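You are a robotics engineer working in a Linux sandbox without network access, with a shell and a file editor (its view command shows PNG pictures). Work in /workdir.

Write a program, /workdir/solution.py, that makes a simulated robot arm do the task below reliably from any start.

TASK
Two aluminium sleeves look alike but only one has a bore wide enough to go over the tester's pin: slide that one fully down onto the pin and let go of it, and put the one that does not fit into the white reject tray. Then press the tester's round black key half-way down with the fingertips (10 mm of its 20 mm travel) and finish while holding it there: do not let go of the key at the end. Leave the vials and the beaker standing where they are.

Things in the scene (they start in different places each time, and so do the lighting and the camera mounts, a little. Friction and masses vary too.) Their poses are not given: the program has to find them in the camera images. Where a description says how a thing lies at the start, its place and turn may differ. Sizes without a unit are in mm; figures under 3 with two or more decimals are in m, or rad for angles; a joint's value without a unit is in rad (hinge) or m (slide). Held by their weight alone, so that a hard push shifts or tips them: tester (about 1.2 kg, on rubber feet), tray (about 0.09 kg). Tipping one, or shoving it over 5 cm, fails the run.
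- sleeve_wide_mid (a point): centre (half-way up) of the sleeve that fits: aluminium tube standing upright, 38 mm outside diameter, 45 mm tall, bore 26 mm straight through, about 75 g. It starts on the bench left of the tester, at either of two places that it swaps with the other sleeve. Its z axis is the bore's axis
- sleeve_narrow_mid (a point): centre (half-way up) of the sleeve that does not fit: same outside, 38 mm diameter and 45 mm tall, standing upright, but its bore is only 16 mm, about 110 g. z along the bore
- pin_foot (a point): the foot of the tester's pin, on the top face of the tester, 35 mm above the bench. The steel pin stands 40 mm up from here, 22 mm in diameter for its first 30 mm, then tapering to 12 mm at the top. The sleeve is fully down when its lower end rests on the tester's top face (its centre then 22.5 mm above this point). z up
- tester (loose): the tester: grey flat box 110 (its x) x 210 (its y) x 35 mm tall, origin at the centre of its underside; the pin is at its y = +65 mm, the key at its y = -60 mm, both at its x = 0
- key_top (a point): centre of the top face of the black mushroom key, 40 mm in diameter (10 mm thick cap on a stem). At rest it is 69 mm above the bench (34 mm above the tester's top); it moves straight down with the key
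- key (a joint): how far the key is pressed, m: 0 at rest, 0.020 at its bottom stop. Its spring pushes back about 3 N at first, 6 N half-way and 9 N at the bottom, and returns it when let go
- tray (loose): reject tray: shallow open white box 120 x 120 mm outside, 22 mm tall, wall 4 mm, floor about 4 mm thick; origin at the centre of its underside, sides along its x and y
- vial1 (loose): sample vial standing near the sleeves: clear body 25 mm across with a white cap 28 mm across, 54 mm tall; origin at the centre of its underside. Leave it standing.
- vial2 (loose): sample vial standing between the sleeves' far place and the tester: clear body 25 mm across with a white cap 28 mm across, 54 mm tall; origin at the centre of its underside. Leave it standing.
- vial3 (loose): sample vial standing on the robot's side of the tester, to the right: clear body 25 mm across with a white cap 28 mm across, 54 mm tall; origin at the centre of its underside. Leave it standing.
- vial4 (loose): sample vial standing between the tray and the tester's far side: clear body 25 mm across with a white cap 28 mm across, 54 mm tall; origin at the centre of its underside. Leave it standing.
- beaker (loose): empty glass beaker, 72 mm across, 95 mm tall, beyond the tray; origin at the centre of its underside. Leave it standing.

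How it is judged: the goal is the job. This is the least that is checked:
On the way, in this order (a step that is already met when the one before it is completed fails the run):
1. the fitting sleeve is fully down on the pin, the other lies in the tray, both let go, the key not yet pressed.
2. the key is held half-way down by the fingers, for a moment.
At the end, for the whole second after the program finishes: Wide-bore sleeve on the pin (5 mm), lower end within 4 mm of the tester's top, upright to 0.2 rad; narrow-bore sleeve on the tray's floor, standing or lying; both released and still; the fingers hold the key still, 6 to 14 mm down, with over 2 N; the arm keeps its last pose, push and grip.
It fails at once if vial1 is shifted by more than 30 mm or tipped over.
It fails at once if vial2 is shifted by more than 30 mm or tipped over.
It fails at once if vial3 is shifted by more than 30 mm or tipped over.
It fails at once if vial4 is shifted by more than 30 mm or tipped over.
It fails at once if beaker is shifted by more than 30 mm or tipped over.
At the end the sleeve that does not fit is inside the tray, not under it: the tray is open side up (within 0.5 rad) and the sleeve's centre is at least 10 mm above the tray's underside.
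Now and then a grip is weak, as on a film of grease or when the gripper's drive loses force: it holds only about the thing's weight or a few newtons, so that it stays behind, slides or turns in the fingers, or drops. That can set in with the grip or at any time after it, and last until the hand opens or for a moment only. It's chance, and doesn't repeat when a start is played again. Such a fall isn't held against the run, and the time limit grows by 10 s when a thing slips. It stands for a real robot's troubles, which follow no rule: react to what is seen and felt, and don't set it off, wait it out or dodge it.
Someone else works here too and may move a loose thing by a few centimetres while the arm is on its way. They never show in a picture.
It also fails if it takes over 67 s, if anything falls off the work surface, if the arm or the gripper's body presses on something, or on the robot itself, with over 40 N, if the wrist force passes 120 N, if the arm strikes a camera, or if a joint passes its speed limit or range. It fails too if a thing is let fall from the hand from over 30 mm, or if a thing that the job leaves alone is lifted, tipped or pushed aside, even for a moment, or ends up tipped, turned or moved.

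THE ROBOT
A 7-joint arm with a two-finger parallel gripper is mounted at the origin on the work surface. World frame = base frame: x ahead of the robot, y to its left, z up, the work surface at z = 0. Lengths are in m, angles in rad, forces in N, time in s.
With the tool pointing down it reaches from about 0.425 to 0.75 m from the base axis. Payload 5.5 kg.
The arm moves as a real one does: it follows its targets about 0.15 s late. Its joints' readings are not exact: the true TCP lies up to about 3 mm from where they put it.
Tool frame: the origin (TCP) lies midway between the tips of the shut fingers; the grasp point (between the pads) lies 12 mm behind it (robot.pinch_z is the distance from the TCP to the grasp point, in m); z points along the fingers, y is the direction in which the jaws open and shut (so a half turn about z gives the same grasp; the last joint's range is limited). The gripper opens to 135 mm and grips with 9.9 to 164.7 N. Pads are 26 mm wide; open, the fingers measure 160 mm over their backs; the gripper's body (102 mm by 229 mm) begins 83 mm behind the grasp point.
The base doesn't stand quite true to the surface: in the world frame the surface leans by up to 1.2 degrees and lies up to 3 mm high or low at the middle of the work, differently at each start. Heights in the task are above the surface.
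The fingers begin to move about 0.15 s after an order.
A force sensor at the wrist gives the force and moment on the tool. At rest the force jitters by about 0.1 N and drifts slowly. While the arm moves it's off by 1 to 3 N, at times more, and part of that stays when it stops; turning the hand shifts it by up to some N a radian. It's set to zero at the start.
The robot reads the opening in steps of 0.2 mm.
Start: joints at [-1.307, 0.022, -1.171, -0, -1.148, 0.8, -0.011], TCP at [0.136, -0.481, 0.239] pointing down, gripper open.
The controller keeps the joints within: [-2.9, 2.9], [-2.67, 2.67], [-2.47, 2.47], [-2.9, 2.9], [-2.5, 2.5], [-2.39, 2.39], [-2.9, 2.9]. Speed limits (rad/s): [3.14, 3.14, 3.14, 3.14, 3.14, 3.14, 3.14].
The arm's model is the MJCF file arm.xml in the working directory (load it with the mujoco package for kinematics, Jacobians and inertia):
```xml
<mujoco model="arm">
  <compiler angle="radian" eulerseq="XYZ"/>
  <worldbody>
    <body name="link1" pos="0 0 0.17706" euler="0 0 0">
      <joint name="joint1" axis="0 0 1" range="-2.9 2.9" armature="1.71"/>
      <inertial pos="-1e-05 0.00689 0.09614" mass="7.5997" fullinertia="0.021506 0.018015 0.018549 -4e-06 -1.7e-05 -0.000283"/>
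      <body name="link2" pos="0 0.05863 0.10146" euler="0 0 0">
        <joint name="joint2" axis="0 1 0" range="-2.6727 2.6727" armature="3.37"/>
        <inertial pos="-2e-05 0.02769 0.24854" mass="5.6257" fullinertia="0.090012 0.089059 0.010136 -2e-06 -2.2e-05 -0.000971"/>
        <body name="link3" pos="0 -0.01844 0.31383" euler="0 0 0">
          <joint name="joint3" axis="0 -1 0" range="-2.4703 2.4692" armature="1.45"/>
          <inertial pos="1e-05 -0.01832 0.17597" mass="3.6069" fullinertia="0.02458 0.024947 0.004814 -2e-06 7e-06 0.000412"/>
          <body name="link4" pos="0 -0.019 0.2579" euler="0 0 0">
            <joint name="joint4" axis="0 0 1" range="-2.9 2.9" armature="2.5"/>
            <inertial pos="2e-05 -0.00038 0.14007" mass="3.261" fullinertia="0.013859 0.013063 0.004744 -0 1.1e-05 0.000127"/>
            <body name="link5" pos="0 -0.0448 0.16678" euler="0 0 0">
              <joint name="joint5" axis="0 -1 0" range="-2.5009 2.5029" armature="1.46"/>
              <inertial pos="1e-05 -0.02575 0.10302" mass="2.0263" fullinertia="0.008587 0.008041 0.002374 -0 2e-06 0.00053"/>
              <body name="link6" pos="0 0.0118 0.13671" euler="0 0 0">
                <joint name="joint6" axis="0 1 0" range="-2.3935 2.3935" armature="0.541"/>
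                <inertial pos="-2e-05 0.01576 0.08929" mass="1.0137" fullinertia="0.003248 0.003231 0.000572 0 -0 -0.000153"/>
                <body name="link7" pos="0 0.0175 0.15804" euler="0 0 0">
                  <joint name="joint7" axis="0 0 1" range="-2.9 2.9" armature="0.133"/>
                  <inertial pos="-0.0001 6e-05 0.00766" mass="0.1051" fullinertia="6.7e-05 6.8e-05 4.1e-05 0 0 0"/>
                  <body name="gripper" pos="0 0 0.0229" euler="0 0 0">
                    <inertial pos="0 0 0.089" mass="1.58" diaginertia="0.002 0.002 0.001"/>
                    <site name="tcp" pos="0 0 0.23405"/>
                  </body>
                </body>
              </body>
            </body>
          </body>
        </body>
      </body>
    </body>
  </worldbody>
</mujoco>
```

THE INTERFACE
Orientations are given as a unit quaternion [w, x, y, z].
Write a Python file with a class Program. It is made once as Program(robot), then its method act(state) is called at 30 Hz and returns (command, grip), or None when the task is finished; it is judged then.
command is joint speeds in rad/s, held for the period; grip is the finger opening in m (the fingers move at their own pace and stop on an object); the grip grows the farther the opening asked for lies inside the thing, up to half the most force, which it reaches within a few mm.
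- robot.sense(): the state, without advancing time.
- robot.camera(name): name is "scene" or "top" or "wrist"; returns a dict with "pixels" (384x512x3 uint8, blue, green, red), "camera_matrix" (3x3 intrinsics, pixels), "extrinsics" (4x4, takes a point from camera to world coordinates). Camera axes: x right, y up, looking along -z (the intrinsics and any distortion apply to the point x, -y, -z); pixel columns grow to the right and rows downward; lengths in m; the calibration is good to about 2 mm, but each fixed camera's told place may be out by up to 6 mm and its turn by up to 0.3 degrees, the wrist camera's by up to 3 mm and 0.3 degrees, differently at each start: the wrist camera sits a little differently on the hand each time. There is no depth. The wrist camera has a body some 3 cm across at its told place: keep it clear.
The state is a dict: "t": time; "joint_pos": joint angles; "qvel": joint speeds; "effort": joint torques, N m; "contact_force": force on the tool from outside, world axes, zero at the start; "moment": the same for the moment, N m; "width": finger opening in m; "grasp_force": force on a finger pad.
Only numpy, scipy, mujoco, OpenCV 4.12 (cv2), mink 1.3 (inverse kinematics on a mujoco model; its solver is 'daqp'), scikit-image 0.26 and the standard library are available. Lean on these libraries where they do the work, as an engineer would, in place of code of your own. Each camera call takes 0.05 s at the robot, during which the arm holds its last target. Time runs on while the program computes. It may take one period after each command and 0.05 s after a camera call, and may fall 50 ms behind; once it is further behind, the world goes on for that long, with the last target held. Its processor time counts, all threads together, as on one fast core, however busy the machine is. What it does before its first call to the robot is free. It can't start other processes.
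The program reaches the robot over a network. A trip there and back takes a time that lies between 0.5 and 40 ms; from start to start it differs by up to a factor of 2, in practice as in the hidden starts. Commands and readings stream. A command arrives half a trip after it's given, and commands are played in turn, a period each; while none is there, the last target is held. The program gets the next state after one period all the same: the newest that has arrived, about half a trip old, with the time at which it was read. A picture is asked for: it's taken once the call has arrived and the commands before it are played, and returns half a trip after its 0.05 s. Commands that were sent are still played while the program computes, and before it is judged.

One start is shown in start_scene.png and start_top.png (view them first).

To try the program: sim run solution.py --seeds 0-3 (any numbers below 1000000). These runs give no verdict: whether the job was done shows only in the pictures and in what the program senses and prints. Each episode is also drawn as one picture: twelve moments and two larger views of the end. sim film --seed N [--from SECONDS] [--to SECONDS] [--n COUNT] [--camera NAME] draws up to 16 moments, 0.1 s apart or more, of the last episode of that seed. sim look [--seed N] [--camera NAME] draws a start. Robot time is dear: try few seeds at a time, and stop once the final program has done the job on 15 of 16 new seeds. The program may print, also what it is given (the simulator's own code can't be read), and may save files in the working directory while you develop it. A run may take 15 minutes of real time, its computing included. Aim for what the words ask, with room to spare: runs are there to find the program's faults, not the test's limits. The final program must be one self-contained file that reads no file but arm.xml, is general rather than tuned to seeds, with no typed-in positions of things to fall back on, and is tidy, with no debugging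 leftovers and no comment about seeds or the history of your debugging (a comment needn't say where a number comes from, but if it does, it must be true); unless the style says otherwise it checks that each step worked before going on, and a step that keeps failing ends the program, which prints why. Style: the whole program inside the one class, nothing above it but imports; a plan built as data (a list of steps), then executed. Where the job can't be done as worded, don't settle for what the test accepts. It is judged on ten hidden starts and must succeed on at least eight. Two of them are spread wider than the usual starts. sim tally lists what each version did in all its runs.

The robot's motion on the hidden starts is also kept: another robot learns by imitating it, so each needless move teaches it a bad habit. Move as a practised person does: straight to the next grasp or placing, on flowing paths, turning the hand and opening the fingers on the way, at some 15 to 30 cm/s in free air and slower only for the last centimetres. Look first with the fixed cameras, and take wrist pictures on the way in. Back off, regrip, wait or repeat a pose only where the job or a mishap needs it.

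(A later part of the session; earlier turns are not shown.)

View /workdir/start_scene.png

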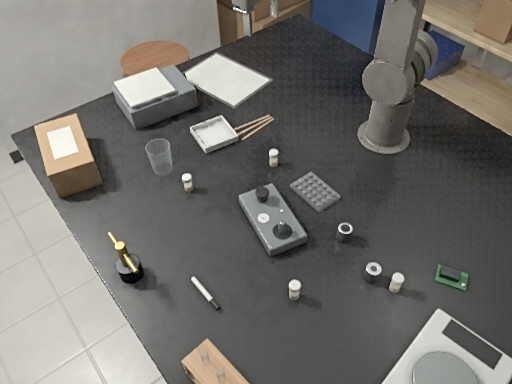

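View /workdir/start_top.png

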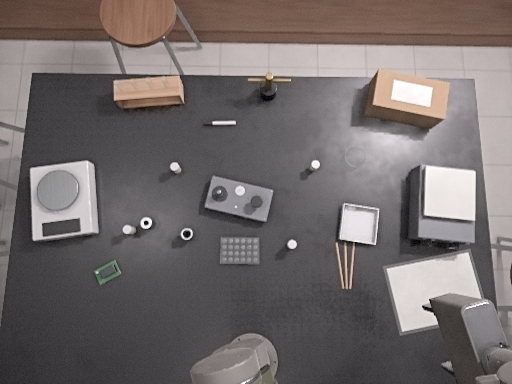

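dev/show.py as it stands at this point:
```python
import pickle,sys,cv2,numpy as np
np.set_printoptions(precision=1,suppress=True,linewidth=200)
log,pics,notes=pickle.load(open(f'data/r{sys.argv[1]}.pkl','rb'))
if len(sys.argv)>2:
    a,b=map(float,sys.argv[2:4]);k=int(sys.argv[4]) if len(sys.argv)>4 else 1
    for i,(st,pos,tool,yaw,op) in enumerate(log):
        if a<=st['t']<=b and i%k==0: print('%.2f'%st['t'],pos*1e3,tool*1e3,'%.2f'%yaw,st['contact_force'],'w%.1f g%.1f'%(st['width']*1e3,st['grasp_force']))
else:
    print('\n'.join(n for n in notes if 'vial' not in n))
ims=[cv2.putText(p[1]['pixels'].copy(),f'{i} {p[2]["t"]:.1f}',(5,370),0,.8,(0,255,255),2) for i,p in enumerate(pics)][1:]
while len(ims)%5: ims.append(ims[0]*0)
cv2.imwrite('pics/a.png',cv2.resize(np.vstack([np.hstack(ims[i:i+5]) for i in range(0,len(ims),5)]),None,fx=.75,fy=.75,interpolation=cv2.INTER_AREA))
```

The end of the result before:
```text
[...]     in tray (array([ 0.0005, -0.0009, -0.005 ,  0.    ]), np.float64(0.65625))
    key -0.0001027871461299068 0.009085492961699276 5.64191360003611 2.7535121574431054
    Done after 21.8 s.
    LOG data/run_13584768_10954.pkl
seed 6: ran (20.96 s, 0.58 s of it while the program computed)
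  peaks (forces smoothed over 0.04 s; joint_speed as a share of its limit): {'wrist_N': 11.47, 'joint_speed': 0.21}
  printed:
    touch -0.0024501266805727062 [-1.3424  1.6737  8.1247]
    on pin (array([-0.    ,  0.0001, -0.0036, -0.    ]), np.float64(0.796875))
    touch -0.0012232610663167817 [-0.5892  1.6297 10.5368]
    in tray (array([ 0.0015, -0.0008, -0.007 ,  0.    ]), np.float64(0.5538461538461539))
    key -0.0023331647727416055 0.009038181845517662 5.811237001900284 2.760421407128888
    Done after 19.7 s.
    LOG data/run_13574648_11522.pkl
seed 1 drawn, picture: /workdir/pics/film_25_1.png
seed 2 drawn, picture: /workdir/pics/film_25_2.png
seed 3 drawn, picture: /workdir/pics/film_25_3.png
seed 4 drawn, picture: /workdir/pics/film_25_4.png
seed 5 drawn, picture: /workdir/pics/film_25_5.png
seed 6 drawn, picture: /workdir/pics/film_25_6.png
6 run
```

```bash
cd /workdir; python dev/show.py 1 5.0 8.5 2;echo; python dev/show.py 5 5.2 8.5 2; python dev/show.py 2 3.4 6 2; for s in 2 3 4; do python dev/show.py $s; echo; done
```

View /workdir/pics/a.png

View /workdir/pics/film_25_3.png

```text
5.02 [435.8 282.6  17.1] [436.2 282.9  19.1] 0.58 [ 0.   6.2 -0. ] w61.9 g0.0
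5.08 [435.8 282.6  17.1] [436.3 282.9  18.3] 0.58 [-0.1  6.7 -0. ] w61.3 g0.0
5.15 [435.8 282.6  17.1] [436.3 283.   18. ] 0.58 [0.2 6.6 0.4] w52.4 g0.0
5.22 [435.8 282.6  17.1] [436.3 283.   17.9] 0.58 [0.1 6.7 0.2] w40.1 g0.0
5.28 [435.8 282.6  17.1] [436.4 283.   17.9] 0.58 [-0.4  6.5  2. ] w36.0 g82.3
5.40 [435.8 282.6  20.8] [436.4 283.   17.9] 0.58 [-0.2  6.4  1.6] w36.0 g82.3
5.47 [435.8 282.6  29.3] [436.4 283.1  17.9] 0.58 [-0.1  6.7  0.3] w36.2 g26.1
5.53 [435.8 282.6  42.1] [436.4 283.1  17.9] 0.58 [0.2 6.6 0.4] w36.3 g6.6
5.60 [435.8 282.6  55.4] [437.  283.4  20.2] 0.58 [ 0.5  7.8 -3.7] w36.3 g6.0
5.67 [435.8 282.6  68.8] [436.  282.8  29.1] 0.58 [ 0.1  5.9 -2.4] w36.3 g6.0
5.73 [435.8 282.6  82.1] [435.6 282.5  42.3] 0.58 [-0.6  7.4 -0.9] w36.2 g5.8
5.80 [437.1 281.5  91.8] [436.2 282.9  56.9] 0.57 [ 0.4  6.6 -0.4] w31.7 g0.0
5.87 [437.6 281.   96.6] [436.8 283.3  71. ] 0.57 [0.3 6.6 0.8] w30.4 g0.0
5.93 [437.7 280.9  96.4] [437.3 283.6  82.6] 0.57 [0.1 6.8 1.2] w30.9 g0.0
6.00 [437.8 280.9  91.4] [437.4 283.7  90.4] 0.57 [-0.9  5.8  2. ] w39.8 g0.0
6.07 [437.8 280.9  81.6] [437.4 283.7  93.6] 0.57 [0.5 6.4 2.1] w52.1 g0.0
6.13 [437.8 280.9  72. ] [437.5 283.6  93.7] 0.57 [1.3 7.4 1.1] w59.6 g0.0
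6.20 [437.8 280.9  64.9] [435.7 282.   90.5] 0.57 [-0.8  7.1  1.6] w61.5 g0.0
6.33 [438.  280.8  54.8] [437.2 281.9  77.7] 0.57 [-0.1  6.8 -1.3] w61.9 g0.0
6.39 [438.  280.7  44.7] [437.9 281.9  71.5] 0.57 [-0.4  7.   1.2] w61.9 g0.0
6.46 [438.  280.7  35.9] [438.2 281.6  63.2] 0.57 [0.3 6.4 0.2] w61.9 g0.0
6.53 [438.  280.7  28.5] [438.4 281.4  53.5] 0.57 [0.5 6.2 0.2] w61.9 g0.0
6.59 [438.  280.7  22.9] [438.4 281.2  43.9] 0.57 [-0.1  6.4 -0.5] w61.9 g0.0
6.66 [438.  280.7  19.4] [438.3 281.   35.4] 0.57 [-0.3  6.2 -0.7] w61.9 g0.0
6.72 [438.  280.7  17.6] [438.2 280.9  28.5] 0.57 [-0.1  5.8 -0.4] w61.9 g0.0
6.79 [438.  280.7  17.2] [438.2 280.9  23.6] 0.57 [-0.   6.6 -1.2] w61.9 g0.0
6.86 [438.  280.7  17.2] [438.3 280.9  20.5] 0.57 [ 0.4  7.3 -0.8] w61.9 g0.0
6.92 [438.  280.7  17.2] [438.4 280.9  18.9] 0.57 [ 0.1  6.8 -0.4] w61.9 g0.0
6.99 [438.  280.7  17.2] [438.5 281.   18.3] 0.57 [ 0.5  6.7 -0.1] w61.3 g0.0
7.06 [438.  280.7  17.2] [438.5 281.1  18. ] 0.57 [0.6 6.6 0. ] w52.4 g0.0
7.12 [438.  280.7  17.2] [438.6 281.1  17.9] 0.57 [-0.   7.4  0.3] w40.1 g0.0
7.19 [438.  280.7  17.2] [438.6 281.1  17.9] 0.57 [-0.2  6.3  1.7] w35.9 g82.3
7.31 [438.  280.7  20.8] [438.7 281.1  17.9] 0.57 [0.  6.3 1.8] w35.9 g82.3
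7.38 [438.  280.7  29.4] [438.7 281.1  17.9] 0.57 [0.  6.4 1.4] w35.9 g82.3
7.44 [438.  280.7  42.2] [438.7 281.1  17.9] 0.57 [-0.1  6.2  1.6] w35.9 g82.3
7.51 [438.  280.7  55.5] [439.3 281.5  20.2] 0.57 [ 1.   6.6 -3.4] w35.9 g82.3
7.58 [438.  280.7  68.8] [438.2 280.9  29.2] 0.57 [-0.6  6.2 -2.4] w35.9 g82.3
7.64 [438.  280.7  82.2] [437.8 280.6  42.3] 0.57 [-0.8  6.  -0.9] w35.9 g82.3
7.71 [439.6 279.6  95.1] [438.4 281.   56.9] 0.56 [ 0.4  6.4 -0.5] w35.9 g82.3
7.78 [445.  275.6 105.2] [439.1 281.3  71.2] 0.53 [-0.7  7.   0.4] w35.9 g82.3
7.84 [454.5 268.7 112.6] [440.6 280.6  84.4] 0.50 [-1.6  8.3  0.4] w35.9 g82.3
7.91 [467.9 259.  118.2] [444.5 278.   96.1] 0.47 [-1.9  7.  -0.6] w35.9 g82.3
7.97 [482.6 248.2 121.9] [452.3 273.3 107.9] 0.44 [-0.1  8.5  1.8] w35.9 g82.3
8.04 [497.6 237.3 123.9] [462.3 265.4 116.4] 0.41 [-1.1  7.7 -0. ] w35.9 g82.3
8.11 [512.7 226.3 124.7] [473.5 255.2 121.7] 0.38 [-0.7  6.7  0.3] w35.9 g82.3
8.18 [527.8 215.4 124.9] [487.4 245.  125.1] 0.35 [0.1 6.1 0.1] w35.9 g82.3
8.24 [542.9 204.4 125. ] [502.3 234.4 127.1] 0.32 [-0.2  6.8 -1. ] w35.9 g82.3
8.31 [558.  193.4 125. ] [517.2 223.5 128.2] 0.29 [-0.4  7.  -0.2] w35.9 g82.3
8.38 [573.1 182.4 125. ] [532.1 212.6 128.7] 0.26 [0.7 6.  1. ] w35.9 g82.3
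8.44 [588.2 171.4 125. ] [547.2 201.6 128.9] 0.23 [ 0.5  6.  -1.2] w35.9 g82.3

5.26 [405.2 321.   16.9] [405.7 321.3  18.5] 0.67 [-0.5 -3.9  0.2] w61.9 g0.0
5.33 [405.2 321.   16.9] [405.7 321.4  18. ] 0.67 [-0.4 -3.8  0.1] w58.7 g0.0
5.39 [405.2 321.   16.9] [405.8 321.4  17.8] 0.67 [-0.4 -3.7 -0.1] w48.0 g0.0
5.46 [405.2 321.   16.9] [405.8 321.5  17.7] 0.67 [-0.8 -3.9  2. ] w37.6 g82.5
5.53 [405.2 321.   18.2] [405.8 321.5  17.7] 0.67 [-0.9 -4.5  2.5] w37.4 g82.3
5.65 [405.2 321.   24.3] [405.9 321.5  17.7] 0.67 [-0.4 -4.  -0.3] w36.2 g46.3
5.72 [405.2 321.   35.3] [405.9 321.5  17.7] 0.67 [-0.3 -4.1 -0.3] w36.3 g5.9
5.78 [405.2 321.   48.6] [406.  321.6  17.9] 0.67 [-1.8 -5.3 -2.4] w36.3 g4.3
5.85 [405.2 321.   61.9] [406.1 321.7  22.6] 0.67 [ 0.5 -4.1 -1.6] w36.3 g4.2
5.92 [405.2 321.   75.3] [405.1 320.9  33.6] 0.67 [-1.7 -4.3 -0.7] w36.3 g4.2
5.98 [405.4 320.7  88.6] [405.2 321.   47.5] 0.67 [-1.3 -4.2  0.4] w35.9 g3.0
6.05 [405.6 320.7  98.3] [405.8 321.5  62.2] 0.67 [ 0.2 -4.7  0.4] w31.5 g0.0
6.12 [405.6 320.7 103.1] [406.3 321.9  76. ] 0.67 [-0.5 -3.2 -0.3] w30.4 g0.0
6.18 [405.6 320.7 102.9] [406.5 322.   87.7] 0.67 [-0.6 -4.8  1.3] w30.4 g0.0
6.25 [405.6 320.7  97.9] [406.4 321.9  96. ] 0.67 [-0.9 -3.7  1.3] w38.2 g0.0
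6.32 [405.6 320.7  88.1] [406.3 321.9  99.8] 0.67 [-1.2 -3.7  1.5] w50.4 g0.0
6.38 [405.6 320.7  77.1] [406.3 321.8 100. ] 0.67 [-0.6 -3.8  0.5] w59.1 g0.0
6.45 [405.6 320.7  68.7] [404.6 320.5  97.2] 0.67 [-1.  -4.1  1.3] w61.3 g0.0
6.52 [405.7 321.1  60.9] [404.  320.1  90.1] 0.67 [-0.8 -4.5 -0.2] w61.8 g0.0
6.64 [405.7 321.4  50. ] [405.8 321.5  75.6] 0.67 [ 0.  -3.6  0.1] w61.9 g0.0
6.71 [405.7 321.5  40.5] [405.8 321.5  68.7] 0.67 [-0.9 -4.   1.4] w61.9 g0.0
6.78 [405.7 321.5  32.4] [406.1 321.7  59.7] 0.67 [-1.7 -4.2  0. ] w61.9 g0.0
6.84 [405.7 321.5  25.8] [406.2 321.8  50. ] 0.67 [-0.3 -4.  -1.2] w61.9 g0.0
6.91 [405.7 321.5  21.2] [406.1 321.7  40.8] 0.67 [-0.6 -3.5 -1. ] w61.9 g0.0
6.97 [405.7 321.5  18.6] [406.  321.6  32.8] 0.67 [-0.8 -3.6 -1.2] w61.9 g0.0
7.04 [405.7 321.5  17.4] [405.9 321.6  26.7] 0.67 [-0.4 -3.8 -0.6] w61.9 g0.0
7.11 [405.7 321.5  17.4] [406.  321.6  22.5] 0.67 [-1.1 -4.  -0.7] w61.9 g0.0
7.17 [405.7 321.5  17.4] [406.  321.6  20. ] 0.67 [-1.3 -4.  -0.3] w61.9 g0.0
7.24 [405.7 321.5  17.4] [406.1 321.7  18.8] 0.67 [-1.  -4.1 -0.2] w61.9 g0.0
7.31 [405.7 321.5  17.4] [406.2 321.8  18.4] 0.67 [-1.1 -4.3 -0.2] w58.7 g0.0
7.38 [405.7 321.5  17.4] [406.2 321.8  18.2] 0.67 [-0.9 -4.2 -0. ] w48.0 g0.0
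7.44 [405.7 321.5  17.4] [406.3 321.8  18.2] 0.67 [-1.6 -4.   3.9] w36.2 g35.0
7.51 [405.7 321.5  18.6] [406.3 321.9  18.2] 0.67 [-1.3 -4.4  1.7] w35.9 g82.2
7.64 [405.7 321.5  24.8] [406.3 321.9  18.2] 0.67 [-1.2 -4.3  1. ] w35.9 g82.2
7.71 [405.7 321.5  35.8] [406.3 321.9  18.2] 0.67 [-1.4 -4.4  1. ] w35.9 g82.2
7.78 [405.7 321.5  49.1] [406.5 322.   18.4] 0.67 [-2.3 -4.9 -3.4] w35.9 g82.2
7.84 [405.7 321.5  62.4] [406.7 322.1  23.1] 0.67 [-0.5 -4.1 -4. ] w35.9 g82.2
7.91 [405.7 321.5  75.8] [405.6 321.3  34. ] 0.67 [-0.1 -4.9 -1.8] w35.9 g82.2
7.97 [405.9 321.2  89.1] [405.7 321.4  47.9] 0.67 [-0.3 -3.2 -1.3] w35.9 g82.2
8.04 [407.1 319.5 100.8] [406.3 321.9  62.6] 0.66 [ 0.  -2.6 -0.8] w35.9 g82.2
8.11 [411.1 313.7 109.6] [406.8 322.2  76.5] 0.62 [ 0.1 -4.  -0.7] w35.9 g82.2
8.18 [417.9 303.9 116. ] [407.1 322.1  89.1] 0.58 [-1.4 -2.7 -0.3] w35.9 g82.2
8.24 [427.5 290.1 120.5] [409.1 318.9 100. ] 0.55 [-1.6 -1.6 -0.7] w35.9 g82.2
8.31 [438.1 275.  123.2] [413.9 311.8 108.8] 0.51 [-1.7 -1.5  0.1] w35.9 g82.2
8.38 [448.7 259.7 124.5] [421.5 301.2 115.2] 0.47 [-1.1 -3.4 -1.1] w35.9 g82.2
8.44 [459.4 244.4 124.9] [430.7 288.2 119.6] 0.44 [-1.1 -2.6 -0.9] w35.9 g82.2
3.45 [468.2 129.8 152.7] [455.1  80.6 159.2] 0.21 [-0.7  2.5  0.2] w61.9 g0.0
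3.52 [472.9 147.8 150.6] [460.9  98.7 157.2] 0.25 [1.  2.7 0.8] w61.9 g0.0
3.58 [477.6 165.7 148.5] [465.5 116.6 155.2] 0.29 [0.  1.5 0.8] w61.9 g0.0
3.65 [482.3 183.6 146.4] [470.1 134.5 153.2] 0.33 [-0.4  0.6 -0.2] w61.9 g0.0
3.72 [487.  201.6 144.3] [474.8 152.5 151.2] 0.36 [-0.8  0.7  0.5] w61.9 g0.0
3.78 [491.7 219.5 142.2] [479.5 170.4 149.2] 0.40 [-1.7  2.7  0.6] w61.9 g0.0
3.85 [496.3 237.5 140.1] [484.3 188.3 147.3] 0.44 [-1.2  1.7  1.8] w61.9 g0.0
3.92 [501.  255.4 138. ] [489.  206.3 145.3] 0.48 [-0.6  2.4  0.7] w61.9 g0.0
3.98 [505.7 273.4 135.9] [493.7 224.2 143.3] 0.51 [ 0.4  2.9 -0.3] w61.9 g0.0
4.05 [510.4 291.3 133.8] [498.4 242.2 141.3] 0.55 [ 1.1  0.9 -0.9] w61.9 g0.0
4.12 [515.1 309.  131.7] [503.2 260.2 139.4] 0.58 [-1.6  1.1  0.7] w61.9 g0.0
4.18 [519.1 324.3 129.6] [507.9 278.1 137.4] 0.59 [-3.1  2.4  0.6] w61.9 g0.0
4.25 [522.4 337.  123.8] [512.5 295.7 135.4] 0.60 [-0.1  2.5  0.3] w61.9 g0.0
4.32 [525.1 347.2 113.2] [516.8 312.  133. ] 0.60 [-0.4  2.6  1. ] w61.9 g0.0
4.38 [527.1 354.8 100.6] [520.6 326.3 128.6] 0.60 [-1.6  2.6  1.1] w61.9 g0.0
4.45 [528.5 360.2  88.7] [523.6 338.2 120.9] 0.60 [0.1 4.2 1. ] w61.9 g0.0
4.52 [529.4 363.5  78.2] [524.4 346.6 110.5] 0.60 [-1.5  3.2  2. ] w61.9 g0.0
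4.58 [529.8 365.2  70.1] [524.1 352.4  99.4] 0.60 [-2.3  2.  -0.6] w61.9 g0.0
4.65 [530.9 365.2  65. ] [527.2 358.6  89.9] 0.60 [-1.1  1.6 -0.2] w61.9 g0.0
4.77 [535.5 362.   64.8] [531.4 365.   77.2] 0.59 [-0.3  2.9 -0.8] w61.9 g0.0
4.83 [539.3 359.2  62.4] [531.9 365.5  72.1] 0.58 [-0.8  2.3 -0.7] w61.9 g0.0
4.90 [541.6 357.5  59.1] [532.9 365.3  68.5] 0.58 [-1.5  2.5 -0.1] w61.9 g0.0
4.97 [542.5 356.4  55.7] [535.1 363.3  64.8] 0.58 [-1.8  1.6 -0.3] w61.9 g0.0
5.09 [542.7 355.9  47.4] [539.8 359.9  60. ] 0.58 [-0.7  1.3 -0.9] w61.9 g0.0
5.16 [542.8 355.7  38.4] [541.9 359.1  58.2] 0.58 [-0.8  1.5  1.7] w61.9 g0.0
5.22 [542.8 355.7  30.8] [543.3 358.4  53. ] 0.58 [-0.6  1.7  0.7] w61.9 g0.0
5.29 [542.8 355.7  24.8] [543.6 357.6  45.3] 0.58 [-1.1  2.5 -0.4] w61.9 g0.0
5.36 [542.8 355.7  20.9] [543.4 356.9  37.2] 0.58 [-1.3  2.1 -0.5] w61.9 g0.0
5.42 [542.8 355.7  18.9] [543.2 356.5  30.3] 0.58 [-1.3  2.5 -0.5] w61.9 g0.0
5.49 [542.8 355.7  18.1] [543.1 356.2  25.1] 0.58 [-1.5  2.  -0.6] w61.9 g0.0
5.56 [542.8 355.7  18.1] [543.1 356.1  21.8] 0.58 [-1.7  2.2 -0.2] w61.9 g0.0
5.62 [542.8 355.7  18.1] [543.2 356.1  20. ] 0.58 [-1.1  1.9 -0.2] w61.9 g0.0
5.69 [542.8 355.7  18.1] [543.3 356.1  19.3] 0.58 [-0.9  1.9 -0.1] w61.3 g0.0
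5.76 [542.8 355.7  18.1] [543.4 356.1  19. ] 0.58 [-0.9  1.7  0.3] w52.4 g0.0
5.83 [542.8 355.7  18.1] [543.5 356.2  19. ] 0.58 [-0.9  1.7  0.5] w40.1 g0.0
5.89 [542.8 355.7  18.1] [543.5 356.2  19. ] 0.58 [-1.3  1.4  2.1] w37.0 g82.3
4.65 pic3 wide sleeve rough 0.93 [ 0.5431  0.3564 -0.0016  0.    ] d [13.0642 -9.6071 -1.6335] score 0.94 vis 1.00
4.73 pic3 narrow sleeve rough 0.93 [ 0.4061  0.3573 -0.0019  0.    ] d [-18.4441   8.4475  -0.2424] score 0.99 vis 1.00
4.97 pic4 wide sleeve rough 0.93 [ 0.5428  0.3557 -0.0012  0.    ] d [-0.2841 -0.6821  0.395 ] score 0.96 vis 1.00
7.31 pic6 tester rough 0.47 [ 0.638  -0.0407 -0.0033 -0.2453] d [-1.9919 -0.6573 -3.2641] score 0.89 vis 0.72
7.63 pic7 tester rough 0.56 [ 0.638  -0.0408 -0.0039 -0.2476] d [ 0.0283 -0.1767 -0.6851] score 0.91 vis 0.89
8.05 pic8 tester rough 0.54 [ 0.6374 -0.0402 -0.0046 -0.2458] d [-0.6121  0.6795 -0.6018] score 0.99 vis 0.71
10.99 pic10 narrow sleeve rough 0.92 [0.4057 0.3564 0.0022 0.    ] d [-0.4407 -0.9019  4.041 ] score 0.90 vis 1.00
11.31 pic11 narrow sleeve rough 0.90 [0.4057 0.3567 0.0031 0.    ] d [-0.0013  0.2835  0.9242] score 0.83 vis 1.00
11.86 pic12 narrow sleeve rough 0.91 [ 0.4068  0.3584 -0.0016 -0.    ] d [ 1.1384  1.6335 -4.6844] score 1.00 vis 1.00
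14.80 pic14 tray rough 0.49 [ 0.434  -0.1899 -0.0072 -0.2617] d [-2.0273 -5.8876 -7.1836] score 0.98 vis 0.57
15.62 pic15 tray rough 0.55 [ 0.434  -0.19   -0.0049 -0.2639] d [-0.0092 -0.1119  2.2394] score 1.00 vis 0.63
18.26 pic17 tester rough 0.44 [ 0.6367 -0.0398 -0.0002 -0.2392] d [-0.7246  0.3457  4.3094] score 0.82 vis 0.76
18.58 pic18 tester rough 0.59 [ 0.6367 -0.0397 -0.0022 -0.2378] d [-0.0231  0.1304 -2.004 ] score 0.84 vis 0.90

4.80 pic3 wide sleeve rough 0.39 [ 0.4528  0.4576 -0.0019  0.    ] d [-12.7395  27.1049  -1.87  ] score 1.00 vis 0.47
5.16 pic4 wide sleeve rough 0.79 [ 0.4537  0.4583 -0.005   0.    ] d [ 0.8897  0.7377 -3.1047] score 0.98 vis 0.92
8.22 pic6 tester rough 0.51 [ 0.5545 -0.109   0.0002  0.0601] d [2.4704 2.9809 0.1762] score 0.89 vis 0.80
8.54 pic7 tester rough 0.46 [ 0.5533 -0.1086  0.0016  0.0546] d [-1.1815  0.4151  1.4632] score 0.97 vis 0.72
8.93 pic8 tester rough 0.33 [ 0.5535 -0.1097 -0.0007  0.058 ] d [ 0.1926 -1.05   -2.3226] score 0.97 vis 0.51
12.19 pic10 narrow sleeve rough 0.92 [ 0.3874  0.3163 -0.0056 -0.    ] d [-0.564  -3.0861  8.7138] score 1.00 vis 1.00
12.53 pic11 narrow sleeve rough 0.92 [ 0.3881  0.3167 -0.0055 -0.    ] d [0.6919 0.3626 0.1789] score 0.99 vis 1.00
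13.12 pic12 narrow sleeve rough 0.91 [ 0.3889  0.3172 -0.0062  0.    ] d [ 0.7804  0.57   -0.6917] score 0.99 vis 1.00
17.24 pic14 tray rough 0.55 [ 0.4418 -0.351  -0.0056 -0.1984] d [-2.2009  1.0289 -5.5917] score 1.00 vis 0.64
19.69 pic16 tester rough 0.52 [ 0.5519 -0.1103 -0.0023  0.0708] d [-1.6016 -0.6177 -1.5698] score 0.88 vis 0.76
20.15 pic17 tester rough 0.61 [ 0.5524 -0.1102 -0.002   0.0632] d [0.477  0.1102 0.28  ] score 0.80 vis 0.96

3.82 pic3 wide sleeve rough 0.46 [ 0.377   0.3604  0.0048 -0.    ] d [ 1.4871 -2.5884  4.8015] score 0.83 vis 0.67
4.64 pic4 wide sleeve rough 0.92 [ 0.3793  0.3652 -0.0024 -0.    ] d [ 2.3158  4.7718 -7.1736] score 0.99 vis 1.00
7.23 pic6 tester rough 0.36 [ 0.5665 -0.0222  0.0011 -0.2416] d [6.5273 1.7794 1.1261] score 0.88 vis 0.65
7.57 pic7 tester rough 0.41 [ 0.5656 -0.0228  0.0013 -0.2463] d [-0.9089 -0.5638  0.1616] score 0.89 vis 0.74
7.99 pic8 tester rough 0.50 [ 0.5654 -0.0239 -0.0004 -0.2474] d [-0.2211 -1.1064 -1.7012] score 0.95 vis 0.68
11.41 pic10 narrow sleeve rough 0.51 [ 0.5324  0.4215 -0.001   0.    ] d [ 2.3533  1.5352 -1.0424] score 0.78 vis 0.83
11.73 pic11 narrow sleeve rough 0.73 [ 0.5338  0.4252 -0.0066 -0.    ] d [ 1.4115  3.6838 -5.5166] score 0.90 vis 0.88
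12.36 pic12 narrow sleeve rough 0.92 [ 0.5342  0.4239 -0.0041 -0.    ] d [ 0.4382 -1.3253  2.4646] score 0.97 vis 1.00
16.75 pic14 tray rough 0.54 [ 0.5573 -0.3218  0.0009 -0.1849] d [ 9.3198 -1.7565  0.8848] score 1.00 vis 0.62
19.38 pic16 tester rough 0.61 [ 0.5633 -0.0232 -0.0027 -0.2456] d [-2.1417  0.6994 -2.2522] score 0.99 vis 0.72
19.87 pic17 tester rough 0.59 [ 0.5644 -0.0235 -0.0022 -0.2403] d [ 1.1502 -0.3498  0.4836] score 0.83 vis 0.96
```

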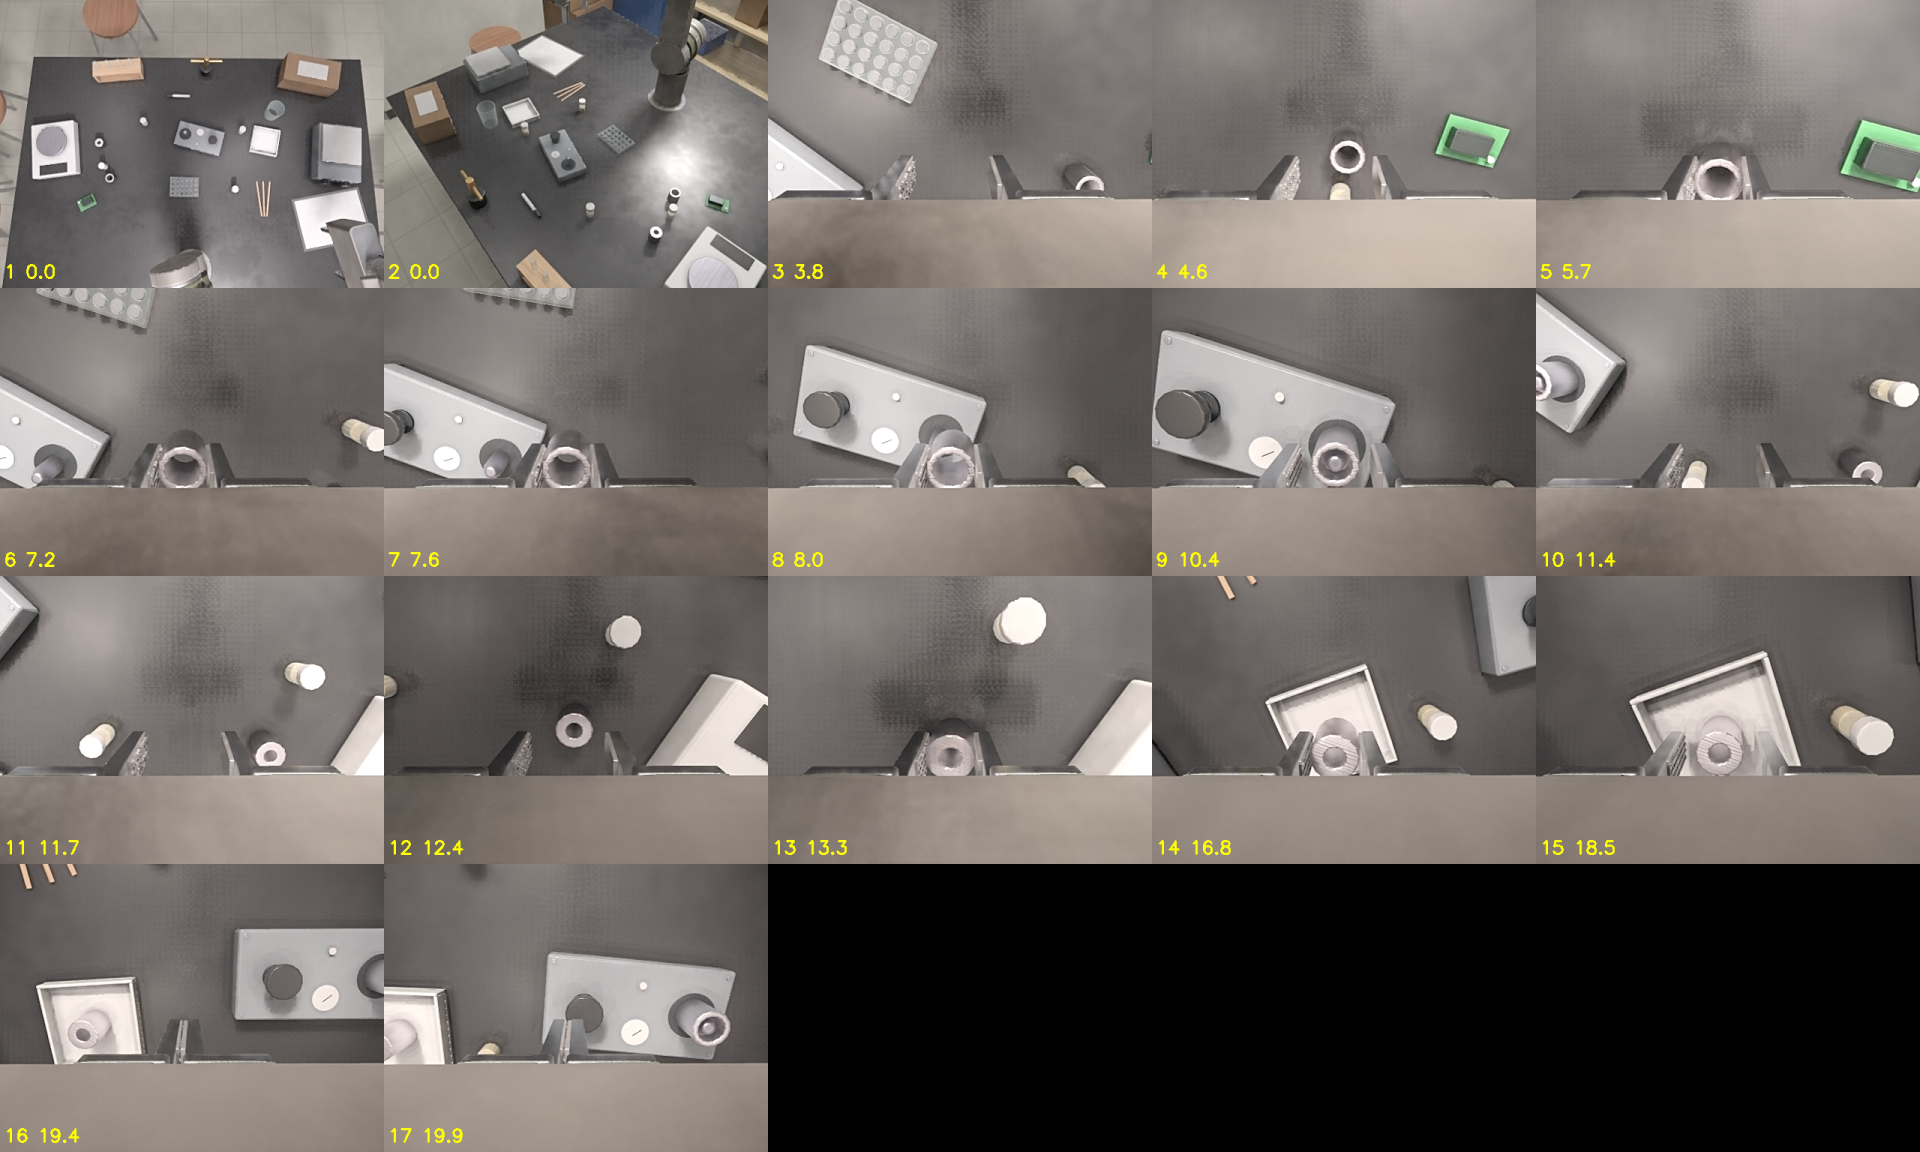

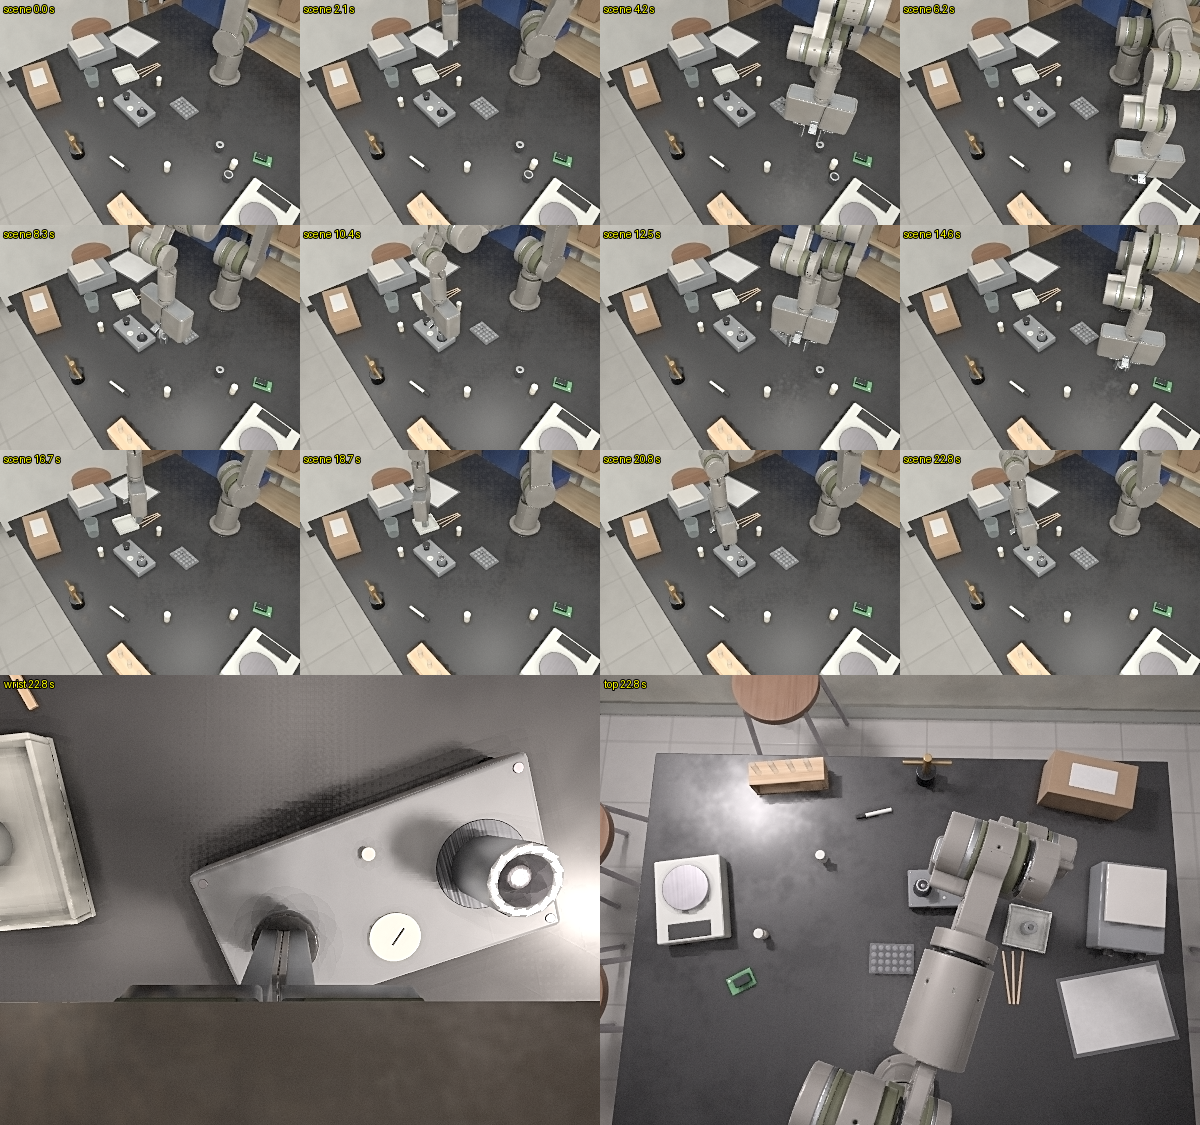

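```bash
cd /workdir; cat > dev/droptail.py <<'E'

_P2=Program
class Program(_P2):
    def goto(s,p,yaw):
        for _ in range(200):
            s.steer(np.array(p),yaw); yield
            if np.linalg.norm(s.tool[:3,3]-p)<.003: break
    def execute(s,plan):
        yield from s.survey()
        for sl,dst in ((s.wide,s.on_tester(.065)),(s.narrow,s.tray.pose[:2])):
            yield from s.pick(sl)
            yield from s.rise(.09)
            p0=s.pos.copy();D=np.linalg.norm(dst-p0[:2])
            while np.linalg.norm((s.pos-p0)[:2])<.3*D:
                s.steer(np.append(dst,.125),s.bearing(dst)); yield
            s.opening=s.OPEN;s.held=None
            for _ in range(5):
                s.steer(np.append(dst,.125),s.bearing(dst)); yield
            p=s.tool[:3,3].copy()
            yield from s.goto(p+[0,0,0],s.bearing(p));s.picture('wrist')
            yield from s.goto(p*[1.08,1.08,1]+[0,0,.1],s.bearing(p))
            for n in('wrist','top','scene'):s.picture(n)
E
cat solution.py dev/tail.py dev/droptail.py > dev/drop.py
for s in 7 8 9 10; do f=$(sim run dev/drop.py --seeds $s | tee /dev/stderr | grep -o 'data/run.*pkl'); mv $f data/d$s.pkl; done
python - <<'E'
import pickle,cv2,numpy as np
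rows=[]
for s in (7,8,9,10):
    log,pics,_=pickle.load(open(f'data/d{s}.pkl','rb'))
    for i,p in enumerate(pics):
        if i>3 and p[0]=='top': rows.append(np.hstack([q[1]['pixels'] for q in pics[i-2:i+2]]));print(s,i)
cv2.imwrite('pics/a.png',np.vstack(rows[:4]));cv2.imwrite('pics/b.png',np.vstack(rows[4:]))
E
```

View /workdir/pics/a.png

View /workdir/pics/b.png

```text
7 9
7 17
8 8
9 8
9 16
10 9
10 16
seed 10: ran (15.63 s, 0.63 s of it while the program computed)
  peaks (forces smoothed over 0.04 s; joint_speed as a share of its limit): {'wrist_N': 3.33, 'joint_speed': 0.24}
  printed:
    LOG data/run_13770260_21021.pkl
seed 10 drawn, picture: /workdir/pics/film_29_10.png
1 run
```

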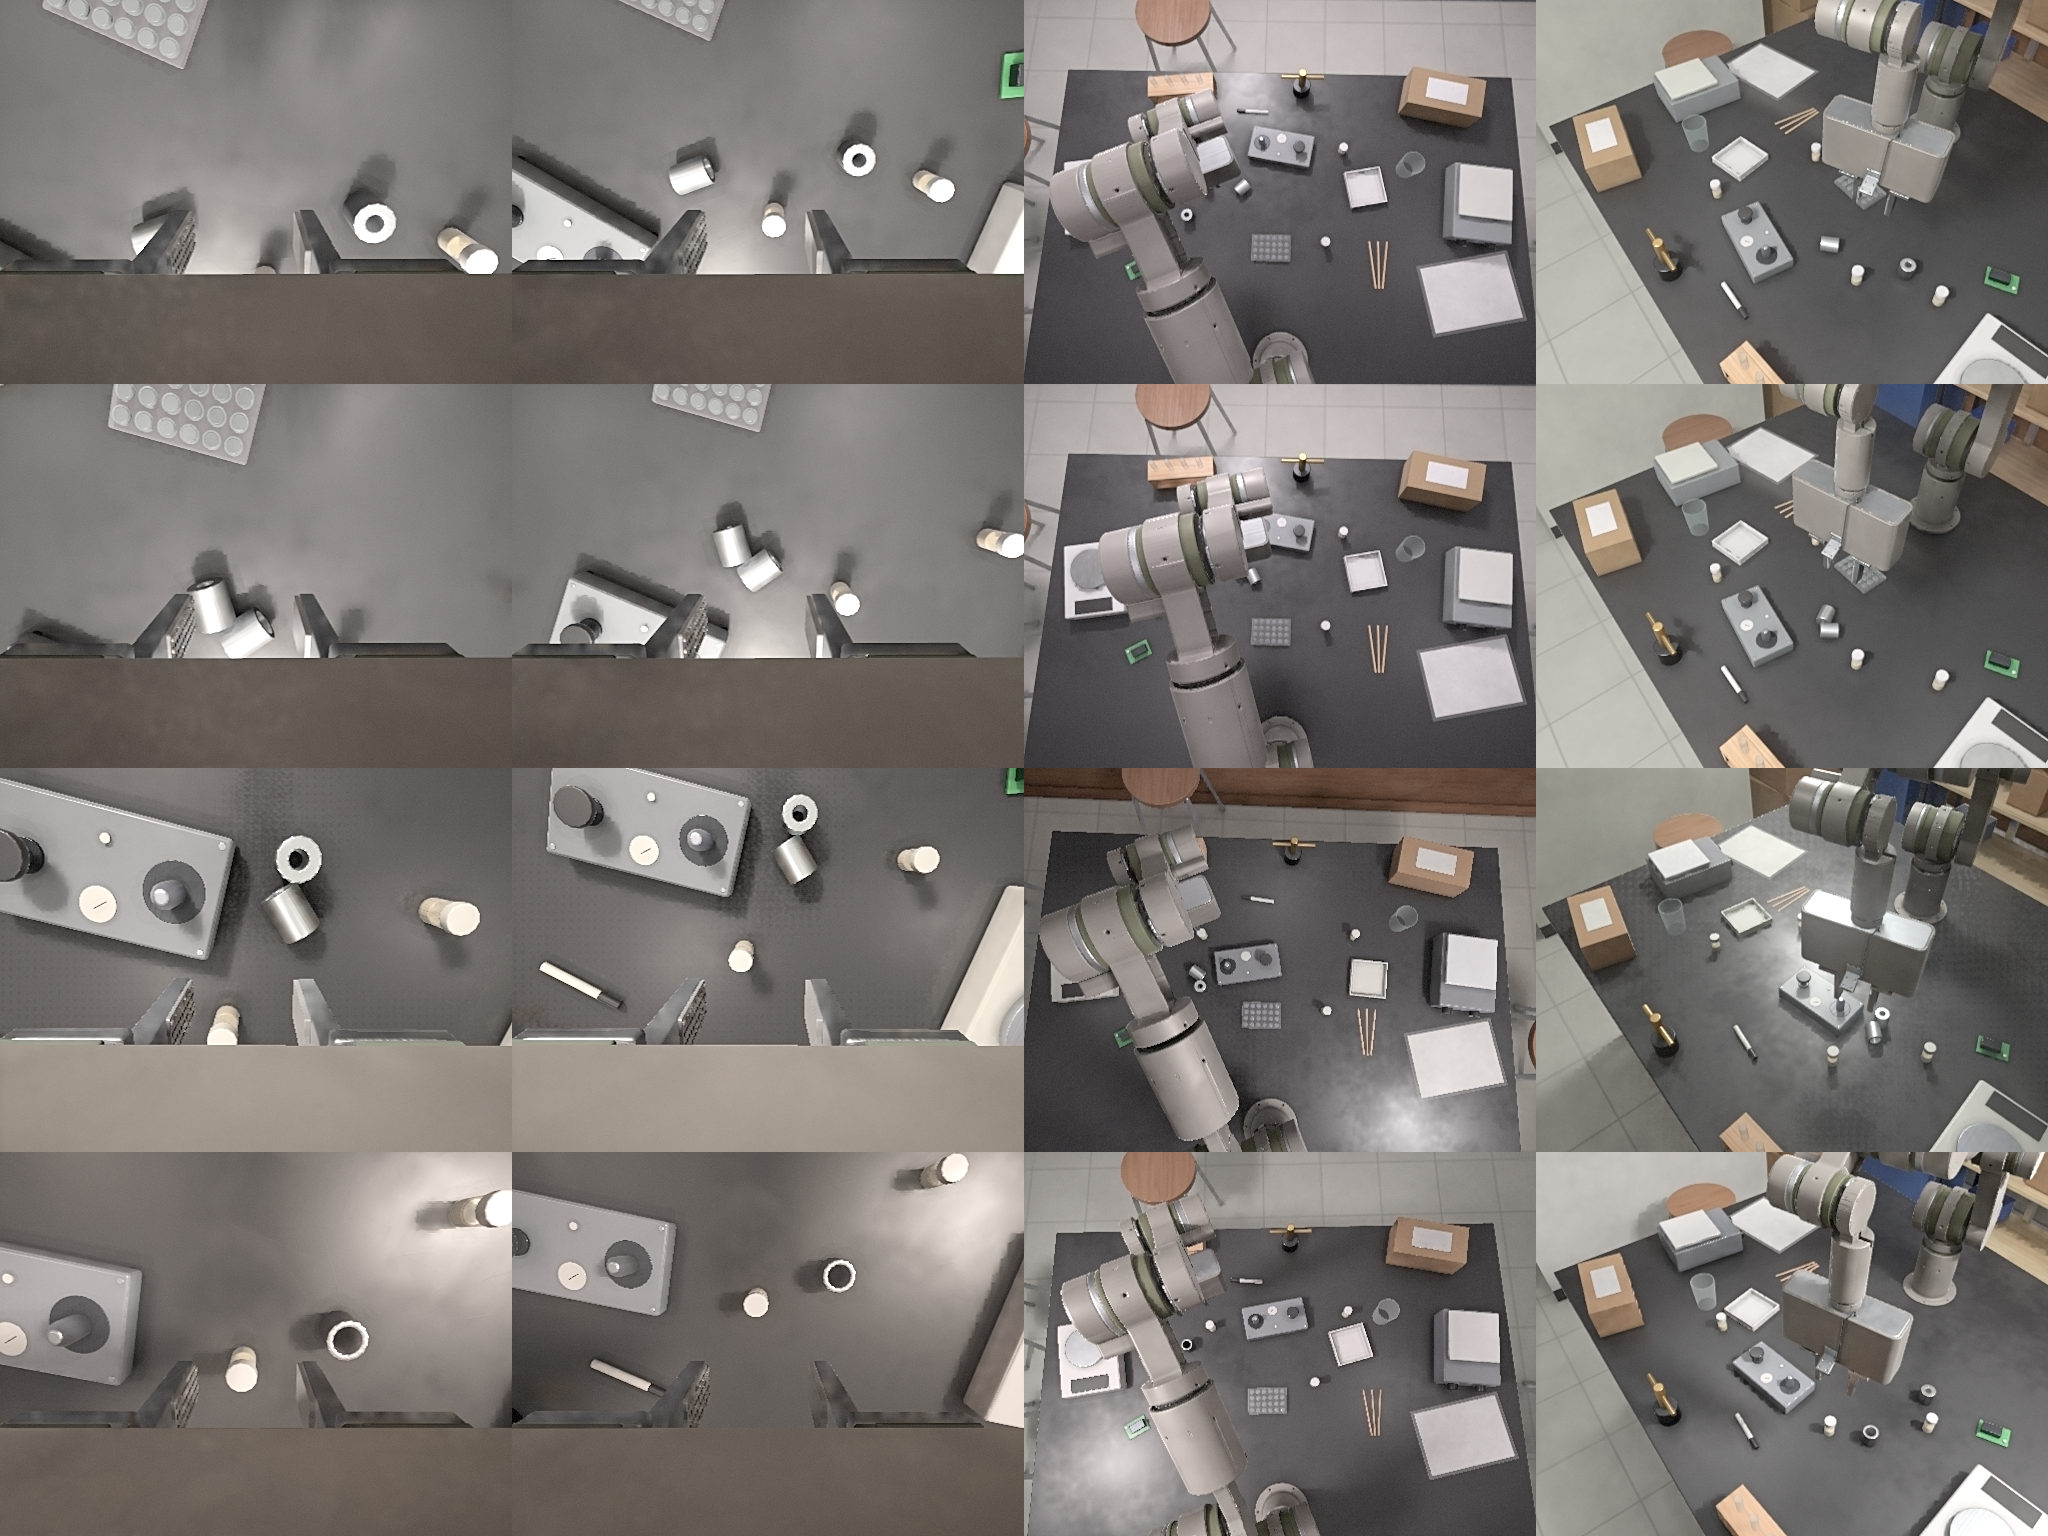

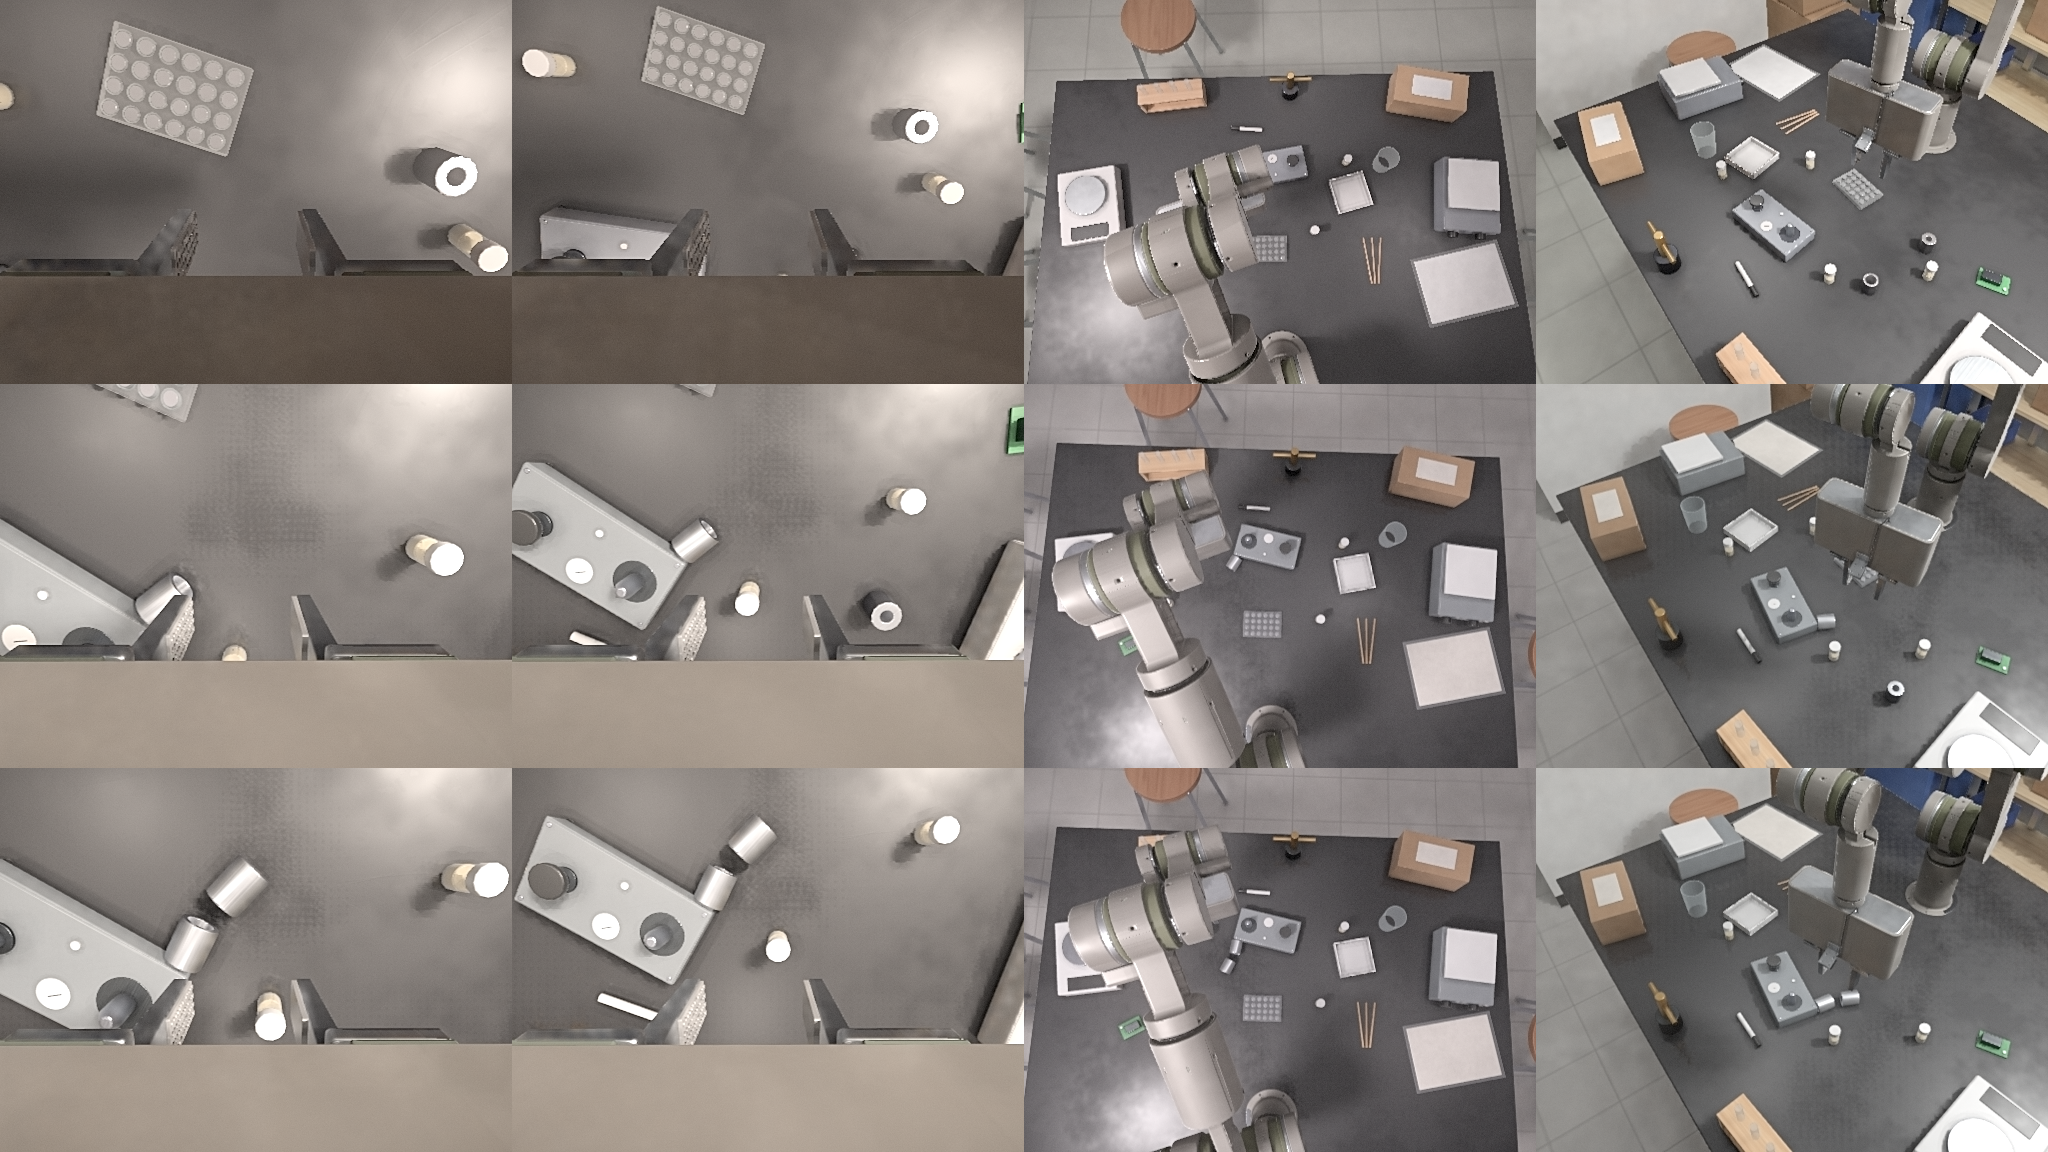

